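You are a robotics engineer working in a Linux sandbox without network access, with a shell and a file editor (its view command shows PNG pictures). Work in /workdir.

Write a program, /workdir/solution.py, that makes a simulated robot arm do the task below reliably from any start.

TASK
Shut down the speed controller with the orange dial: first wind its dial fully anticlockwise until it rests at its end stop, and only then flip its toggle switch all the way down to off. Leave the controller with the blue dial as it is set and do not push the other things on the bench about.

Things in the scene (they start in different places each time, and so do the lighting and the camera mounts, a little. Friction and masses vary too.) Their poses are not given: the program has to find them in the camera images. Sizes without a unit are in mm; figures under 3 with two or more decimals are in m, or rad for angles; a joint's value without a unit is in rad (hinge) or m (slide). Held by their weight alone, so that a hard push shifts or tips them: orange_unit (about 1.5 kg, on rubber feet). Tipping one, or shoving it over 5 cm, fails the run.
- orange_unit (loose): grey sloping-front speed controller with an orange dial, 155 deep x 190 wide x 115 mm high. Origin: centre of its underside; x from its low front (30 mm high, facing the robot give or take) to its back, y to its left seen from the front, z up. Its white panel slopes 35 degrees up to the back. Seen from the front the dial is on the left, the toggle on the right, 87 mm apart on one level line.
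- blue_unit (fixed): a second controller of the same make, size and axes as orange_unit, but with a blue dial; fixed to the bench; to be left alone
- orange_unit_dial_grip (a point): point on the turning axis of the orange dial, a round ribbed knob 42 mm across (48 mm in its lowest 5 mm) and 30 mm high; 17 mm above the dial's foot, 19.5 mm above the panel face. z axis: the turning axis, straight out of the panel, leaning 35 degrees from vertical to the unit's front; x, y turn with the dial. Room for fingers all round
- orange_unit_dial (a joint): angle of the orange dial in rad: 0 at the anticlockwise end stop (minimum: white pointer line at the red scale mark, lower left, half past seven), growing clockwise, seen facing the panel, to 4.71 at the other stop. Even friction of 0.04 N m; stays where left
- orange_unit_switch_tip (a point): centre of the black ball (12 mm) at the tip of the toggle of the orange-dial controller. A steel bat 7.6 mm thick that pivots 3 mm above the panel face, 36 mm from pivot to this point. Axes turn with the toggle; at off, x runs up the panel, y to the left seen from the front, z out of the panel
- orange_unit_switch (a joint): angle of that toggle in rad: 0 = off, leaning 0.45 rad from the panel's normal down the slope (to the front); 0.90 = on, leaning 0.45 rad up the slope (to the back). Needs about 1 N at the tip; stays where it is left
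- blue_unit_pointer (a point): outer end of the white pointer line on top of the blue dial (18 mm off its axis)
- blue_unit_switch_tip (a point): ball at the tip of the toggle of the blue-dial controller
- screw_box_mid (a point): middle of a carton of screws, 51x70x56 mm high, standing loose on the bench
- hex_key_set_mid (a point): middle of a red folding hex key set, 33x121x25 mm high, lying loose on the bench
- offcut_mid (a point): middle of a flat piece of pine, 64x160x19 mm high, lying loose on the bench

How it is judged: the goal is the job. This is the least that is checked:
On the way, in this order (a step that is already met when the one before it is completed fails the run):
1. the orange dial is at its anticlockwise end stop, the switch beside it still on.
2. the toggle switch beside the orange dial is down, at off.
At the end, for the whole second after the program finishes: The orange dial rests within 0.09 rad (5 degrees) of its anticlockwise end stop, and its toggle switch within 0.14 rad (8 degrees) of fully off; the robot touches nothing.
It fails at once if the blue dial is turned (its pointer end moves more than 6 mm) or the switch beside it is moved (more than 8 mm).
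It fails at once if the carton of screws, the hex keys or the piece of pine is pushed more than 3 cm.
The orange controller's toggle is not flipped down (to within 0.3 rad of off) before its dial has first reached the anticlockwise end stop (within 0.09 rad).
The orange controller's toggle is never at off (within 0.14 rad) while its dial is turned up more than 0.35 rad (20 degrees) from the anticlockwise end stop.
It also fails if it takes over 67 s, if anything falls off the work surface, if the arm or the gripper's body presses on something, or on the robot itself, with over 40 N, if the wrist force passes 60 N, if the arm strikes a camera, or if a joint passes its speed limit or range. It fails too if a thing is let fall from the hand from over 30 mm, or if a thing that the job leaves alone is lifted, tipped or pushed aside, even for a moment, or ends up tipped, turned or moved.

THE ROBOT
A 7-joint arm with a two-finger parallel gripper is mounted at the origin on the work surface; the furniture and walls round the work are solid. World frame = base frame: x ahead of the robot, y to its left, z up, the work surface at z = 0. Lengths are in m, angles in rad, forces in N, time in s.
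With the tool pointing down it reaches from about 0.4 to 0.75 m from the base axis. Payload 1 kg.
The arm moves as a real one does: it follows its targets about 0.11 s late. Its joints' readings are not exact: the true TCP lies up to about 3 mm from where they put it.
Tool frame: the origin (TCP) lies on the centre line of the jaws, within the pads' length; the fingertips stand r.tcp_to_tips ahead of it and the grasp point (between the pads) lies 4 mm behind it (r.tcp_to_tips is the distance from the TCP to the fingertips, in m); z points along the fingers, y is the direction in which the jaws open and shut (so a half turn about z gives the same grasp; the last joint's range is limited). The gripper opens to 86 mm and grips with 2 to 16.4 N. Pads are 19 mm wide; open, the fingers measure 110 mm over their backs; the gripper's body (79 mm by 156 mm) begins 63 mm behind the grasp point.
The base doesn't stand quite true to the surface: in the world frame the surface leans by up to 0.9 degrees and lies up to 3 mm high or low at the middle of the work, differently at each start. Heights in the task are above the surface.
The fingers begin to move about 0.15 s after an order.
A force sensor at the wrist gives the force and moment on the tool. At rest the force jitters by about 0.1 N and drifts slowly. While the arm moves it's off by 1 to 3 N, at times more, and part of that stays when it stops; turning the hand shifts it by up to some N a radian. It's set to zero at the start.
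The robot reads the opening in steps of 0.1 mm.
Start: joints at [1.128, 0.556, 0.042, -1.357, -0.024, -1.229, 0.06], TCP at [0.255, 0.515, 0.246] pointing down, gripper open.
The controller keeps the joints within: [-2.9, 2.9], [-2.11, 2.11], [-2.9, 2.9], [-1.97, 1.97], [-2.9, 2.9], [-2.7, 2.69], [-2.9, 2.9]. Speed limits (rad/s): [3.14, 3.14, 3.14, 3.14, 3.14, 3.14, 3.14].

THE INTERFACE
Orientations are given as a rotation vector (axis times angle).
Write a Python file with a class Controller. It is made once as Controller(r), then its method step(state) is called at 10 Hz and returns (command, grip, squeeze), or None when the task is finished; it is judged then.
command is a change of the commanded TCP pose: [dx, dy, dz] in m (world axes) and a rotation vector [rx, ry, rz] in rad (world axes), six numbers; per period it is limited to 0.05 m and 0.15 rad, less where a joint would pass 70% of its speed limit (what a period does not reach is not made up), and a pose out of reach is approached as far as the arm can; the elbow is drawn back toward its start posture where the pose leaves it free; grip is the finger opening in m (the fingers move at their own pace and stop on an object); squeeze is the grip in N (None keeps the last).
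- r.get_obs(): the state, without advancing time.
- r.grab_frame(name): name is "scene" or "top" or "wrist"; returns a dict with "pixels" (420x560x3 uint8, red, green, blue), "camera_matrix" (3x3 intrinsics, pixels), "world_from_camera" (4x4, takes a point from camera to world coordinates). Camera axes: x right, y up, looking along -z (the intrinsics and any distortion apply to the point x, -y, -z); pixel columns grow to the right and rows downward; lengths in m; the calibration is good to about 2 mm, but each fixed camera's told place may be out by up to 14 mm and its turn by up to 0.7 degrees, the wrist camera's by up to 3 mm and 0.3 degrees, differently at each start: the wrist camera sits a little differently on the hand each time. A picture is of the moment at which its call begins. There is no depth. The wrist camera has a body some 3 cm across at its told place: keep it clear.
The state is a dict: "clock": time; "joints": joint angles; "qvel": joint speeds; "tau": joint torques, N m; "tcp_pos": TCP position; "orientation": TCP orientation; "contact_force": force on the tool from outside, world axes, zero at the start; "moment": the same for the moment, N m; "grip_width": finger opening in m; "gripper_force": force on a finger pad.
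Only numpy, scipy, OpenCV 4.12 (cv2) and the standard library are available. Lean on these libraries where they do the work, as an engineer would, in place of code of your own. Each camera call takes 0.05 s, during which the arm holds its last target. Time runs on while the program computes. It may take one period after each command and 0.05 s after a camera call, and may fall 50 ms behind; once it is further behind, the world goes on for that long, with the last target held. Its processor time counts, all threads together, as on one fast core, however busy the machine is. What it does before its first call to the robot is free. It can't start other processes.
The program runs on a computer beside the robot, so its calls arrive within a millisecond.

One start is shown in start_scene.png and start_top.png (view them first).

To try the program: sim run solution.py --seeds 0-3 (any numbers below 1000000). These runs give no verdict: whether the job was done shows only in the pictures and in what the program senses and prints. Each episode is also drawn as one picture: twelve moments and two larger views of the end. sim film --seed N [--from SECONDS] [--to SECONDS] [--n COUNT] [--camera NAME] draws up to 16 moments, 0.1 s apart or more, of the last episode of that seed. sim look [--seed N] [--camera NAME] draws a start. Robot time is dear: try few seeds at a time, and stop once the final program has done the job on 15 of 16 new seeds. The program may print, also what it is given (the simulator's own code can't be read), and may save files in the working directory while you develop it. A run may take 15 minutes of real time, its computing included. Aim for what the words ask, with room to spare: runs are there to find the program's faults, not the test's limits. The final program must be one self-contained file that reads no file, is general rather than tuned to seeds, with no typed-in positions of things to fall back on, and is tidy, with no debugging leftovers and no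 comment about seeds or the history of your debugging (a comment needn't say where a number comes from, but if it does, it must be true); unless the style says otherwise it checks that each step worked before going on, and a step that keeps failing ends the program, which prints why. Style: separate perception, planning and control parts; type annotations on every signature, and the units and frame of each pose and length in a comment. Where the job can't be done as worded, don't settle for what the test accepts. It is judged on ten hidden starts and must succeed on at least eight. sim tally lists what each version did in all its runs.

View /workdir/start_scene.png

View /workdir/start_top.png

```bash
cd /workdir; ls -la; sim --help; sim run --help; sim look --help; sim film --help; nproc; python3 -V
```

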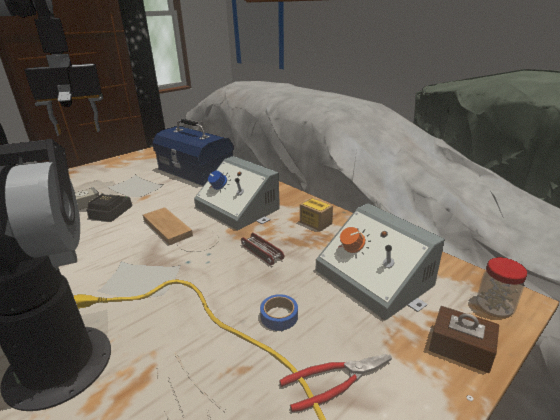

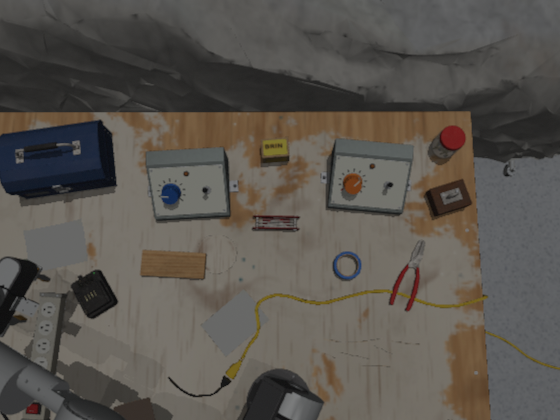

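```text
total 640
drwxr-xr-x  3 agent agent   4096 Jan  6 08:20 .
drwxr-xr-x 23 root  root    4096 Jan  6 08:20 ..
drwxr-xr-x  2 agent agent   4096 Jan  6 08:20 pics
-rw-r--r--  1 agent agent 396195 Jan  1  1970 start_scene.png
-rw-r--r--  1 agent agent 244819 Jan  1  1970 start_top.png
usage: sim [-h] {run,look,film,tally} ...

positional arguments:
  {run,look,film,tally}

options:
  -h, --help            show this help message and exit
usage: sim run [-h] [--seeds SEEDS] [--film] program

positional arguments:
  program

options:
  -h, --help     show this help message and exit
  --seeds SEEDS
  --film
usage: sim look [-h] [--seed SEED] [--camera CAMERA]

options:
  -h, --help       show this help message and exit
  --seed SEED
  --camera CAMERA
usage: sim film [-h] [--seed SEED] [--from START] [--to STOP] [--n N]
                [--camera CAMERA]

options:
  -h, --help       show this help message and exit
  --seed SEED
  --from START
  --to STOP
  --n N
  --camera CAMERA
4
Python 3.13.15
```

```bash
cd /workdir; for s in 0 1 2 3 4 5; do for c in top scene; do sim look --seed $s --camera $c; done; done; sim look --seed 0 --camera wrist; ls pics; sim tally; python3 -c "import cv2,scipy,numpy;print(cv2.__version__,scipy.__version__,numpy.__version__)"; python3 -c "import matplotlib"
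```

```text
picture: /workdir/pics/look_1.png
picture: /workdir/pics/look_2.png
picture: /workdir/pics/look_3.png
picture: /workdir/pics/look_4.png
picture: /workdir/pics/look_5.png
picture: /workdir/pics/look_6.png
picture: /workdir/pics/look_7.png
picture: /workdir/pics/look_8.png
picture: /workdir/pics/look_9.png
picture: /workdir/pics/look_10.png
picture: /workdir/pics/look_11.png
picture: /workdir/pics/look_12.png
picture: /workdir/pics/look_13.png
look_1.png
look_10.png
look_11.png
look_12.png
look_13.png
look_2.png
look_3.png
look_4.png
look_5.png
look_6.png
look_7.png
look_8.png
look_9.png
no runs yet
4.12.0 1.16.1 2.3.5
Traceback (most recent call last):
  File "<string>", line 1, in <module>
    import matplotlib
ModuleNotFoundError: No module named 'matplotlib'
```

```bash
cd /workdir; python3 -c "
import cv2,numpy as np
I=[cv2.imread(f'pics/look_{i}.png') for i in range(1,14)]
print([i.shape for i in I])
cv2.imwrite('m_top.png',np.vstack([np.hstack(I[0:6:2]),np.hstack(I[6:12:2])]))
cv2.imwrite('m_scene.png',np.vstack([np.hstack(I[1:6:2]),np.hstack(I[7:12:2])]))"
```

View /workdir/m_top.png

View /workdir/m_scene.png

View /workdir/pics/look_13.png

```text
[(420, 560, 3), (420, 560, 3), (420, 560, 3), (420, 560, 3), (420, 560, 3), (420, 560, 3), (420, 560, 3), (420, 560, 3), (420, 560, 3), (420, 560, 3), (420, 560, 3), (420, 560, 3), (420, 560, 3)]
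```

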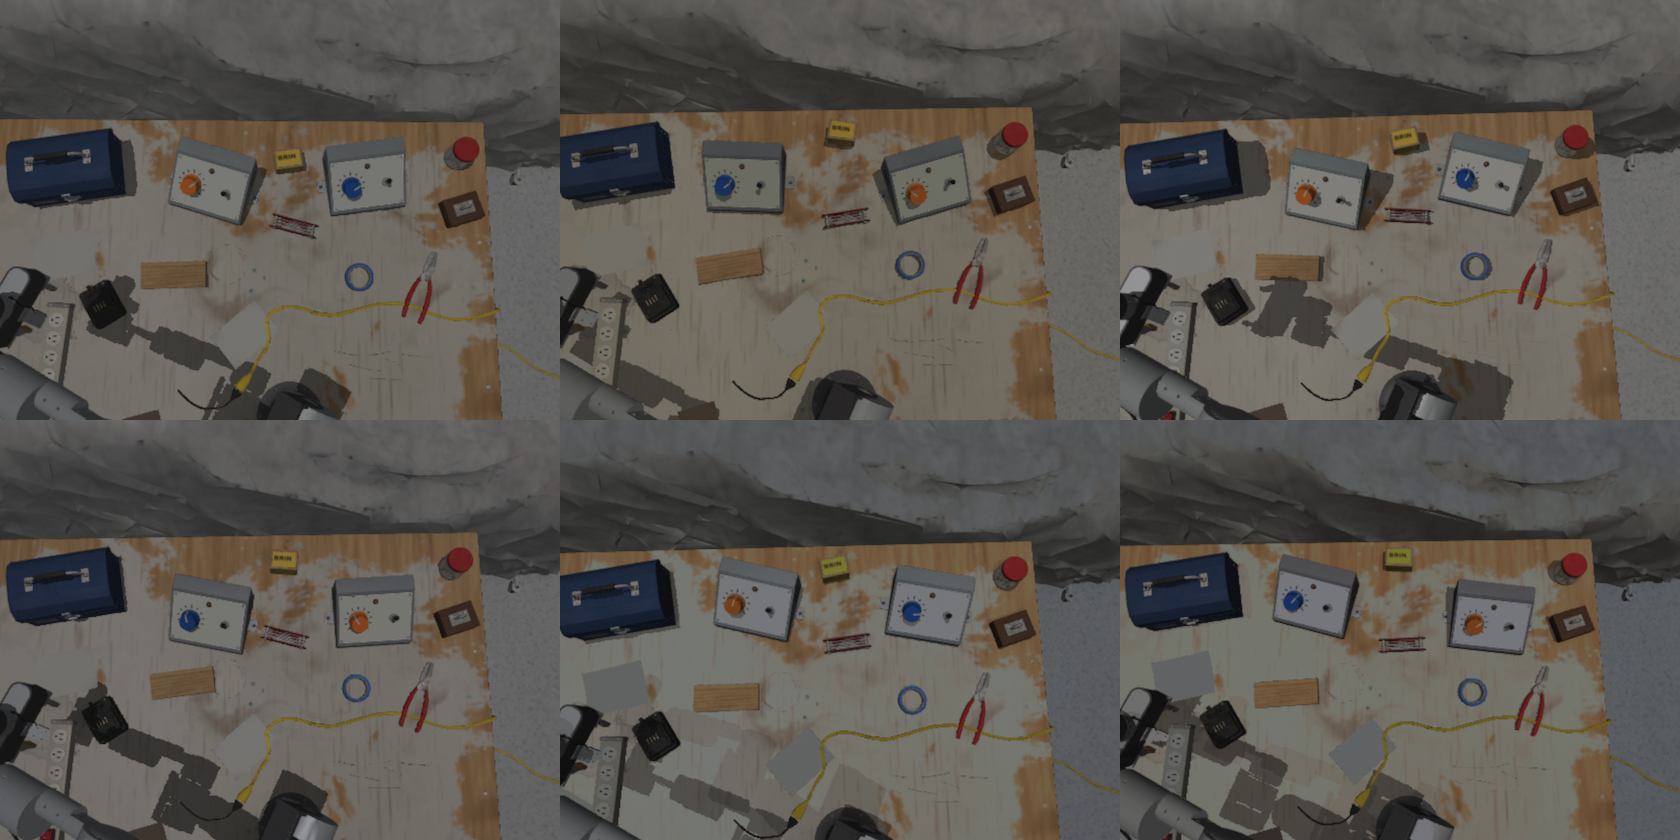

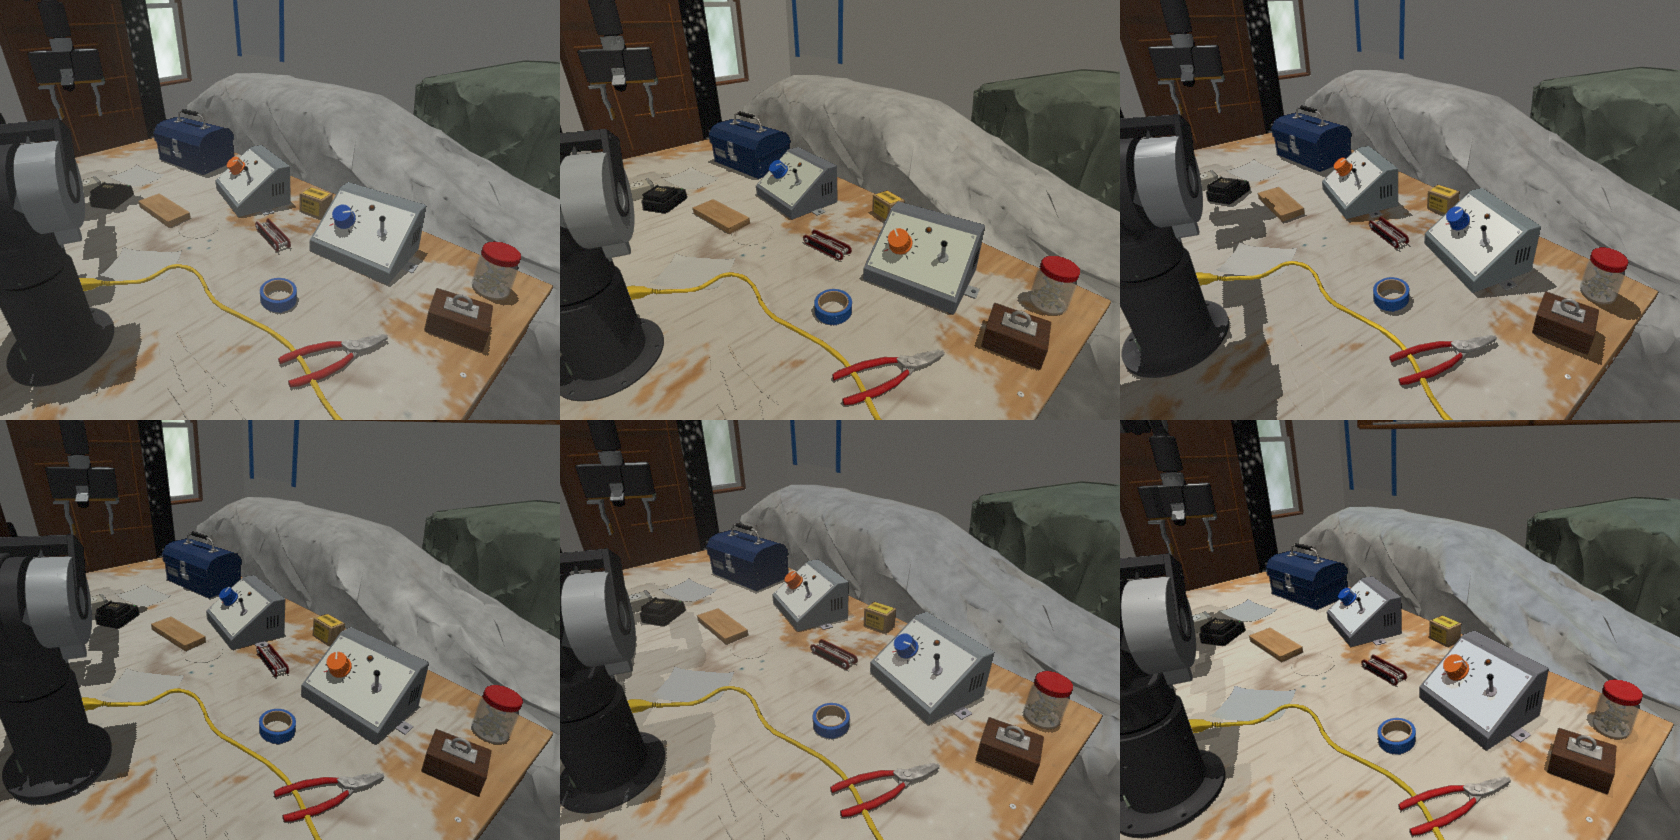

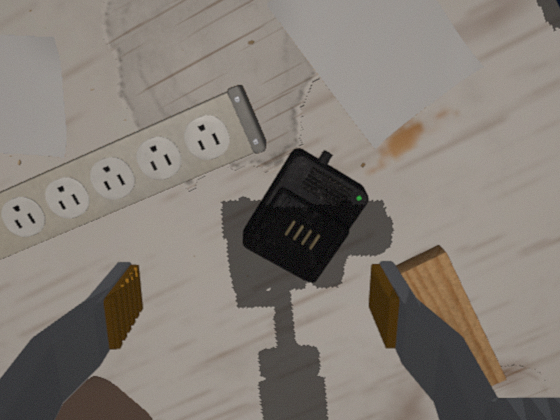

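```bash
cd /workdir; mkdir -p dev data; cat > dev/probe.py <<'E'
import numpy as np, pickle, time
from scipy.spatial.transform import Rotation as R
np.set_printoptions(precision=4,suppress=True)
class Controller:
    def __init__(s,r):
        s.r=r; s.n=0; s.log=[]; s.fr={}
        print([a for a in dir(r) if not a.startswith('_')], r.tcp_to_tips)
    def step(s,st):
        if s.n==0:
            print(st)
            for c in ('top','scene','wrist'):
                f=s.r.grab_frame(c); s.fr[c]=f
                print(c,{k:v for k,v in f.items() if k!='pixels'})
            T=np.eye(4);T[:3,:3]=R.from_rotvec(st['orientation']).as_matrix();T[:3,3]=st['tcp_pos']
            print(T); print(np.linalg.inv(T)@f['world_from_camera'])
        s.n+=1
        if s.n>1:
            pickle.dump(s.fr,open('data/start_%d.pkl'%int(abs(s.fr['top']['world_from_camera'][0,3])*1e6),'wb')); return None
        return np.zeros(6),0.086,None
E
sim run dev/probe.py --seeds 0-0; ls data
```

```text
seed 0: ran (1.55 s)
  peaks (forces smoothed over 0.04 s; joint_speed as a share of its limit): {'wrist_N': 0.14, 'joint_speed': 0.0}
  printed:
    ['Unreachable', 'get_obs', 'grab_frame', 'tcp_to_tips'] 0.008
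    {'clock': 0.0, 'joints': array([ 1.1276,  0.5559,  0.0436, -1.3571, -0.0216, -1.2293,  0.0603]), 'qvel': array([-0.008 , -0.0017, -0.0052,  0.0013, -0.0007,  0.0035,  0.0009]), 'tau': array([ -0.097 , -40.1915,  -1.7468,  12.5376,  -0.6312,  -0.029 ,
             0.0343]), 'tcp_pos': array([0.254 , 0.5158, 0.2462]), 'orientation': array([-2.667 , -1.6564,  0.0026]), 'contact_force': array([0., 0., 0.]), 'moment': array([-0.0016, -0.001 , -0.0024]), 'gripper_force': 0.0, 'grip_width': 0.085488}
    top {'camera_matrix': array([[543.5522,   0.    , 282.0087],
           [  0.    , 543.5522, 199.8817],
           [  0.    ,   0.    ,   1.    ]]), 'world_from_camera': array([[-0.0031,  0.9835, -0.1811,  0.2787],
           [-1.    , -0.0042, -0.0059,  0.012 ],
           [-0.0066,  0.1811,  0.9834,  1.3809],
           [ 0.    ,  0.    ,  0.    ,  1.    ]])}
    scene {'camera_matrix': array([[377.7115,   0.    , 280.5684],
           [  0.    , 377.7115, 204.5478],
           [  0.    ,   0.    ,   1.    ]]), 'world_from_camera': array([[ 0.7332,  0.3476, -0.5844, -0.0237],
           [-0.6788,  0.3224, -0.6598, -0.5912],
           [-0.0409,  0.8805,  0.4723,  0.5029],
           [ 0.    ,  0.    ,  0.    ,  1.    ]])}
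    wrist {'camera_matrix': array([[422.279 ,   0.    , 275.9935],
           [  0.    , 422.279 , 199.1862],
           [  0.    ,   0.    ,   1.    ]]), 'world_from_camera': array([[ 0.8959,  0.4264,  0.1246,  0.2939],
           [-0.4442,  0.8618,  0.2451,  0.5772],
           [-0.0029, -0.2749,  0.9615,  0.3831],
           [ 0.    ,  0.    ,  0.    ,  1.    ]])}
    [[ 0.4433  0.8964 -0.0025  0.254 ]
     [ 0.8964 -0.4433  0.0008  0.5158]
     [-0.0003 -0.0026 -1.      0.2462]
     [ 0.      0.      0.      1.    ]]
    [[-0.001   0.9616  0.2746  0.0727]
     [ 1.      0.0009  0.0005  0.0082]
     [ 0.0003  0.2746 -0.9616 -0.1369]
     [ 0.      0.      0.      1.    ]]
seed 0 drawn, picture: /workdir/pics/film_1_0.png
1 run
start_278712.pkl
```

```bash
cd /workdir; cat > dev/probe2.py <<'E'
import numpy as np, pickle, time
from scipy.spatial.transform import Rotation as R
np.set_printoptions(precision=4,suppress=True)
class Controller:
    def __init__(s,r):
        s.r=r; s.log=[]; s.fr=[]; s.g=s.run(); s.grip=0.086
    def step(s,st):
        s.st=st; s.log.append(st)
        try: return next(s.g)
        except StopIteration:
            pickle.dump((s.log,s.fr),open('data/probe2.pkl','wb')); return None
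    def move(s,p,Rt,T):
        for k in range(2):
            p0=s.st['tcp_pos'];dr=(Rt*R.from_rotvec(s.st['orientation']).inv()).as_rotvec();dp=p-p0
            n=int(T*10) if k==0 else 2
            u=np.linspace(0,1,n+1);u=3*u*u-2*u**3
            for d in np.diff(u): yield np.r_[dp*d,dr*d],s.grip,None
            for i in range(4): yield np.zeros(6),s.grip,None
            print(round(s.st['clock'],1),'err',p-s.st['tcp_pos'],(Rt*R.from_rotvec(s.st['orientation']).inv()).as_rotvec(),s.st['joints'],s.st['contact_force'],s.st['moment'])
    def snap(s):
        s.fr.append((s.st,s.r.grab_frame('wrist')))
    def run(s):
        s.fr.append((s.st,s.r.grab_frame('top')))
        s.fr.append((s.st,s.r.grab_frame('scene')))
        yaw=np.radians(-13); d=np.array([.551,.242,.095])
        def ori(t,sp=0): return R.from_euler('z',yaw)*R.from_euler('y',-np.radians(t))*R.from_euler('x',np.pi)*R.from_euler('z',sp)
        n=-ori(35).as_matrix()[:,2]
        yield from s.move(d+[-.04,-.03,.14],ori(0),3); s.snap()
        yield from s.move(d+n*.12+[0,-.04,0],ori(35),2); s.snap()
        yield from s.move(d+n*.05,ori(35),1.5); s.snap()
        yield from s.move(d+n*.05,ori(35,1.5),2); s.snap()
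        yield from s.move(d+n*.05,ori(35),2)
        yield from s.move(d+n*.05,ori(35,-1.5),2); s.snap()
        yield from s.move(d+n*.05,ori(35),2)
        s.grip=0
        yield from s.move(d+n*.05+[0,-.08,0.03],ori(35),2); s.snap()
E
sim run dev/probe2.py --seeds 0-0; python3 -c "
import pickle,cv2,numpy as np
l,f=pickle.load(open('data/probe2.pkl','rb'))
I=[x[1]['pixels'][...,::-1] for x in f[2:]]
cv2.imwrite('m.png',np.vstack([np.hstack(I[:3]),np.hstack(I[3:6])]))"
```

View /workdir/m.png

```text
seed 0: ran (26.2 s)
  peaks (forces smoothed over 0.04 s; joint_speed as a share of its limit): {'wrist_N': 0.79, 'joint_speed': 0.25}
  printed:
    3.5 err [-0.0023 -0.0004  0.0013] [ 0.0038 -0.0023  0.0001] [ 0.5401  0.581  -0.1709 -1.3857  0.0981 -1.1869  0.5866] [ 3.7264 -3.8534 -0.2919] [-0.141  -0.1292 -0.0487]
    4.1 err [ 0.0011  0.0009 -0.0016] [-0.0011  0.002   0.0005] [ 0.5193  0.5575 -0.1352 -1.4095  0.0776 -1.1775  0.6021] [ 3.4768 -4.1779 -0.0966] [-0.1519 -0.1233 -0.0536]
    6.5 err [ 0.0001 -0.0001 -0.0001] [-0.0015 -0.0001  0.0005] [ 1.2201  0.6541 -0.6951 -1.9409 -0.2821 -0.2953  1.1974] [ 2.8719 -4.1265  2.5469] [-0.0259  0.2069 -0.1002]
    7.2 err [0.001  0.0013 0.001 ] [ 0.003  -0.0019  0.0005] [ 1.2246  0.6599 -0.702  -1.9408 -0.2663 -0.2954  1.1823] [ 2.9517 -3.7471  2.5855] [-0.0124  0.205  -0.1005]
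    9.1 err [-0.0008 -0.0018 -0.0002] [-0.0028  0.0009 -0.0015] [ 1.1453  0.8262 -0.6423 -1.8362 -0.1867 -0.2276  1.163 ] [ 2.7896 -4.0902  2.5332] [-0.0276  0.2108 -0.1028]
    9.7 err [-0.0007  0.0002 -0.0006] [-0.0001  0.0018 -0.0001] [ 1.1487  0.8293 -0.6498 -1.8358 -0.1703 -0.2278  1.1477] [ 3.0552 -4.161   2.5197] [-0.0369  0.2039 -0.1039]
    12.2 err [-0.0004 -0.0014 -0.0001] [ 0.0031  0.001  -0.0031] [ 1.2228  0.9379 -0.8186 -1.7388  0.4193 -0.303   2.1232] [-0.0893 -8.8774  0.5893] [-0.1351  0.3553 -0.2182]
    12.8 err [ 0.0007  0.0018 -0.    ] [-0.0034 -0.0023  0.0028] [ 1.2112  0.9193 -0.7971 -1.7535  0.3724 -0.2913  2.1636] [-0.4728 -8.7432  0.9717] [-0.1509  0.3321 -0.2282]
    15.2 err [0.0011 0.0005 0.0006] [-0.0025 -0.0029 -0.0002] [ 1.1273  0.8057 -0.6136 -1.8602 -0.3005 -0.221   1.2631] [ 2.9401 -4.3447  2.5954] [-0.0308  0.2068 -0.113 ]
    15.8 err [-0.0008 -0.0005 -0.0004] [ 0.0026  0.0026 -0.    ] [ 1.1384  0.8182 -0.6295 -1.848  -0.2635 -0.2251  1.2327] [ 3.0631 -4.0198  2.38  ] [-0.0206  0.2131 -0.1057]
    18.2 err [0.0007 0.0003 0.0003] [-0.0003 -0.0019  0.0003] [ 1.0662  0.7526 -0.5277 -1.9102 -0.6522 -0.225   0.0727] [-0.6552 -0.3005 -0.8259] [0.0852 0.3753 0.0042]
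    18.8 err [-0.0006 -0.0001 -0.0004] [ 0.0001  0.0019 -0.0003] [ 1.0868  0.7699 -0.5558 -1.8954 -0.5651 -0.2191 -0.0017] [-0.462   0.1209 -0.57  ] [0.0764 0.372  0.0038]
    21.2 err [-0.0005 -0.0003 -0.0001] [0.0004 0.001  0.0014] [ 1.1969  0.8945 -0.7503 -1.7734  0.2096 -0.2676  0.8107] [ 3.1792 -4.0173  2.6544] [-0.0266  0.2063 -0.1031]
    21.9 err [ 0.0001 -0.0001 -0.0001] [ 0.0008 -0.0003 -0.0018] [ 1.1942  0.8885 -0.7432 -1.7786  0.1903 -0.264   0.8237] [ 3.3613 -3.8633  2.6009] [-0.0267  0.1984 -0.0968]
    24.2 err [0.0002 0.0001 0.0002] [-0.0008 -0.0007  0.0002] [ 1.0735  0.7427 -0.7218 -1.8996  0.1368 -0.1968  0.7032] [ 3.2182 -3.8998  2.3447] [-0.0269  0.2009 -0.1081]
    24.9 err [0.0002 0.0001 0.0002] [-0.0009 -0.0007  0.0002] [ 1.0735  0.7427 -0.7218 -1.8996  0.1368 -0.1968  0.7032] [ 3.0185 -3.9672  2.335 ] [-0.0301  0.2106 -0.1068]
seed 0 drawn, picture: /workdir/pics/film_2_0.png
1 run
```

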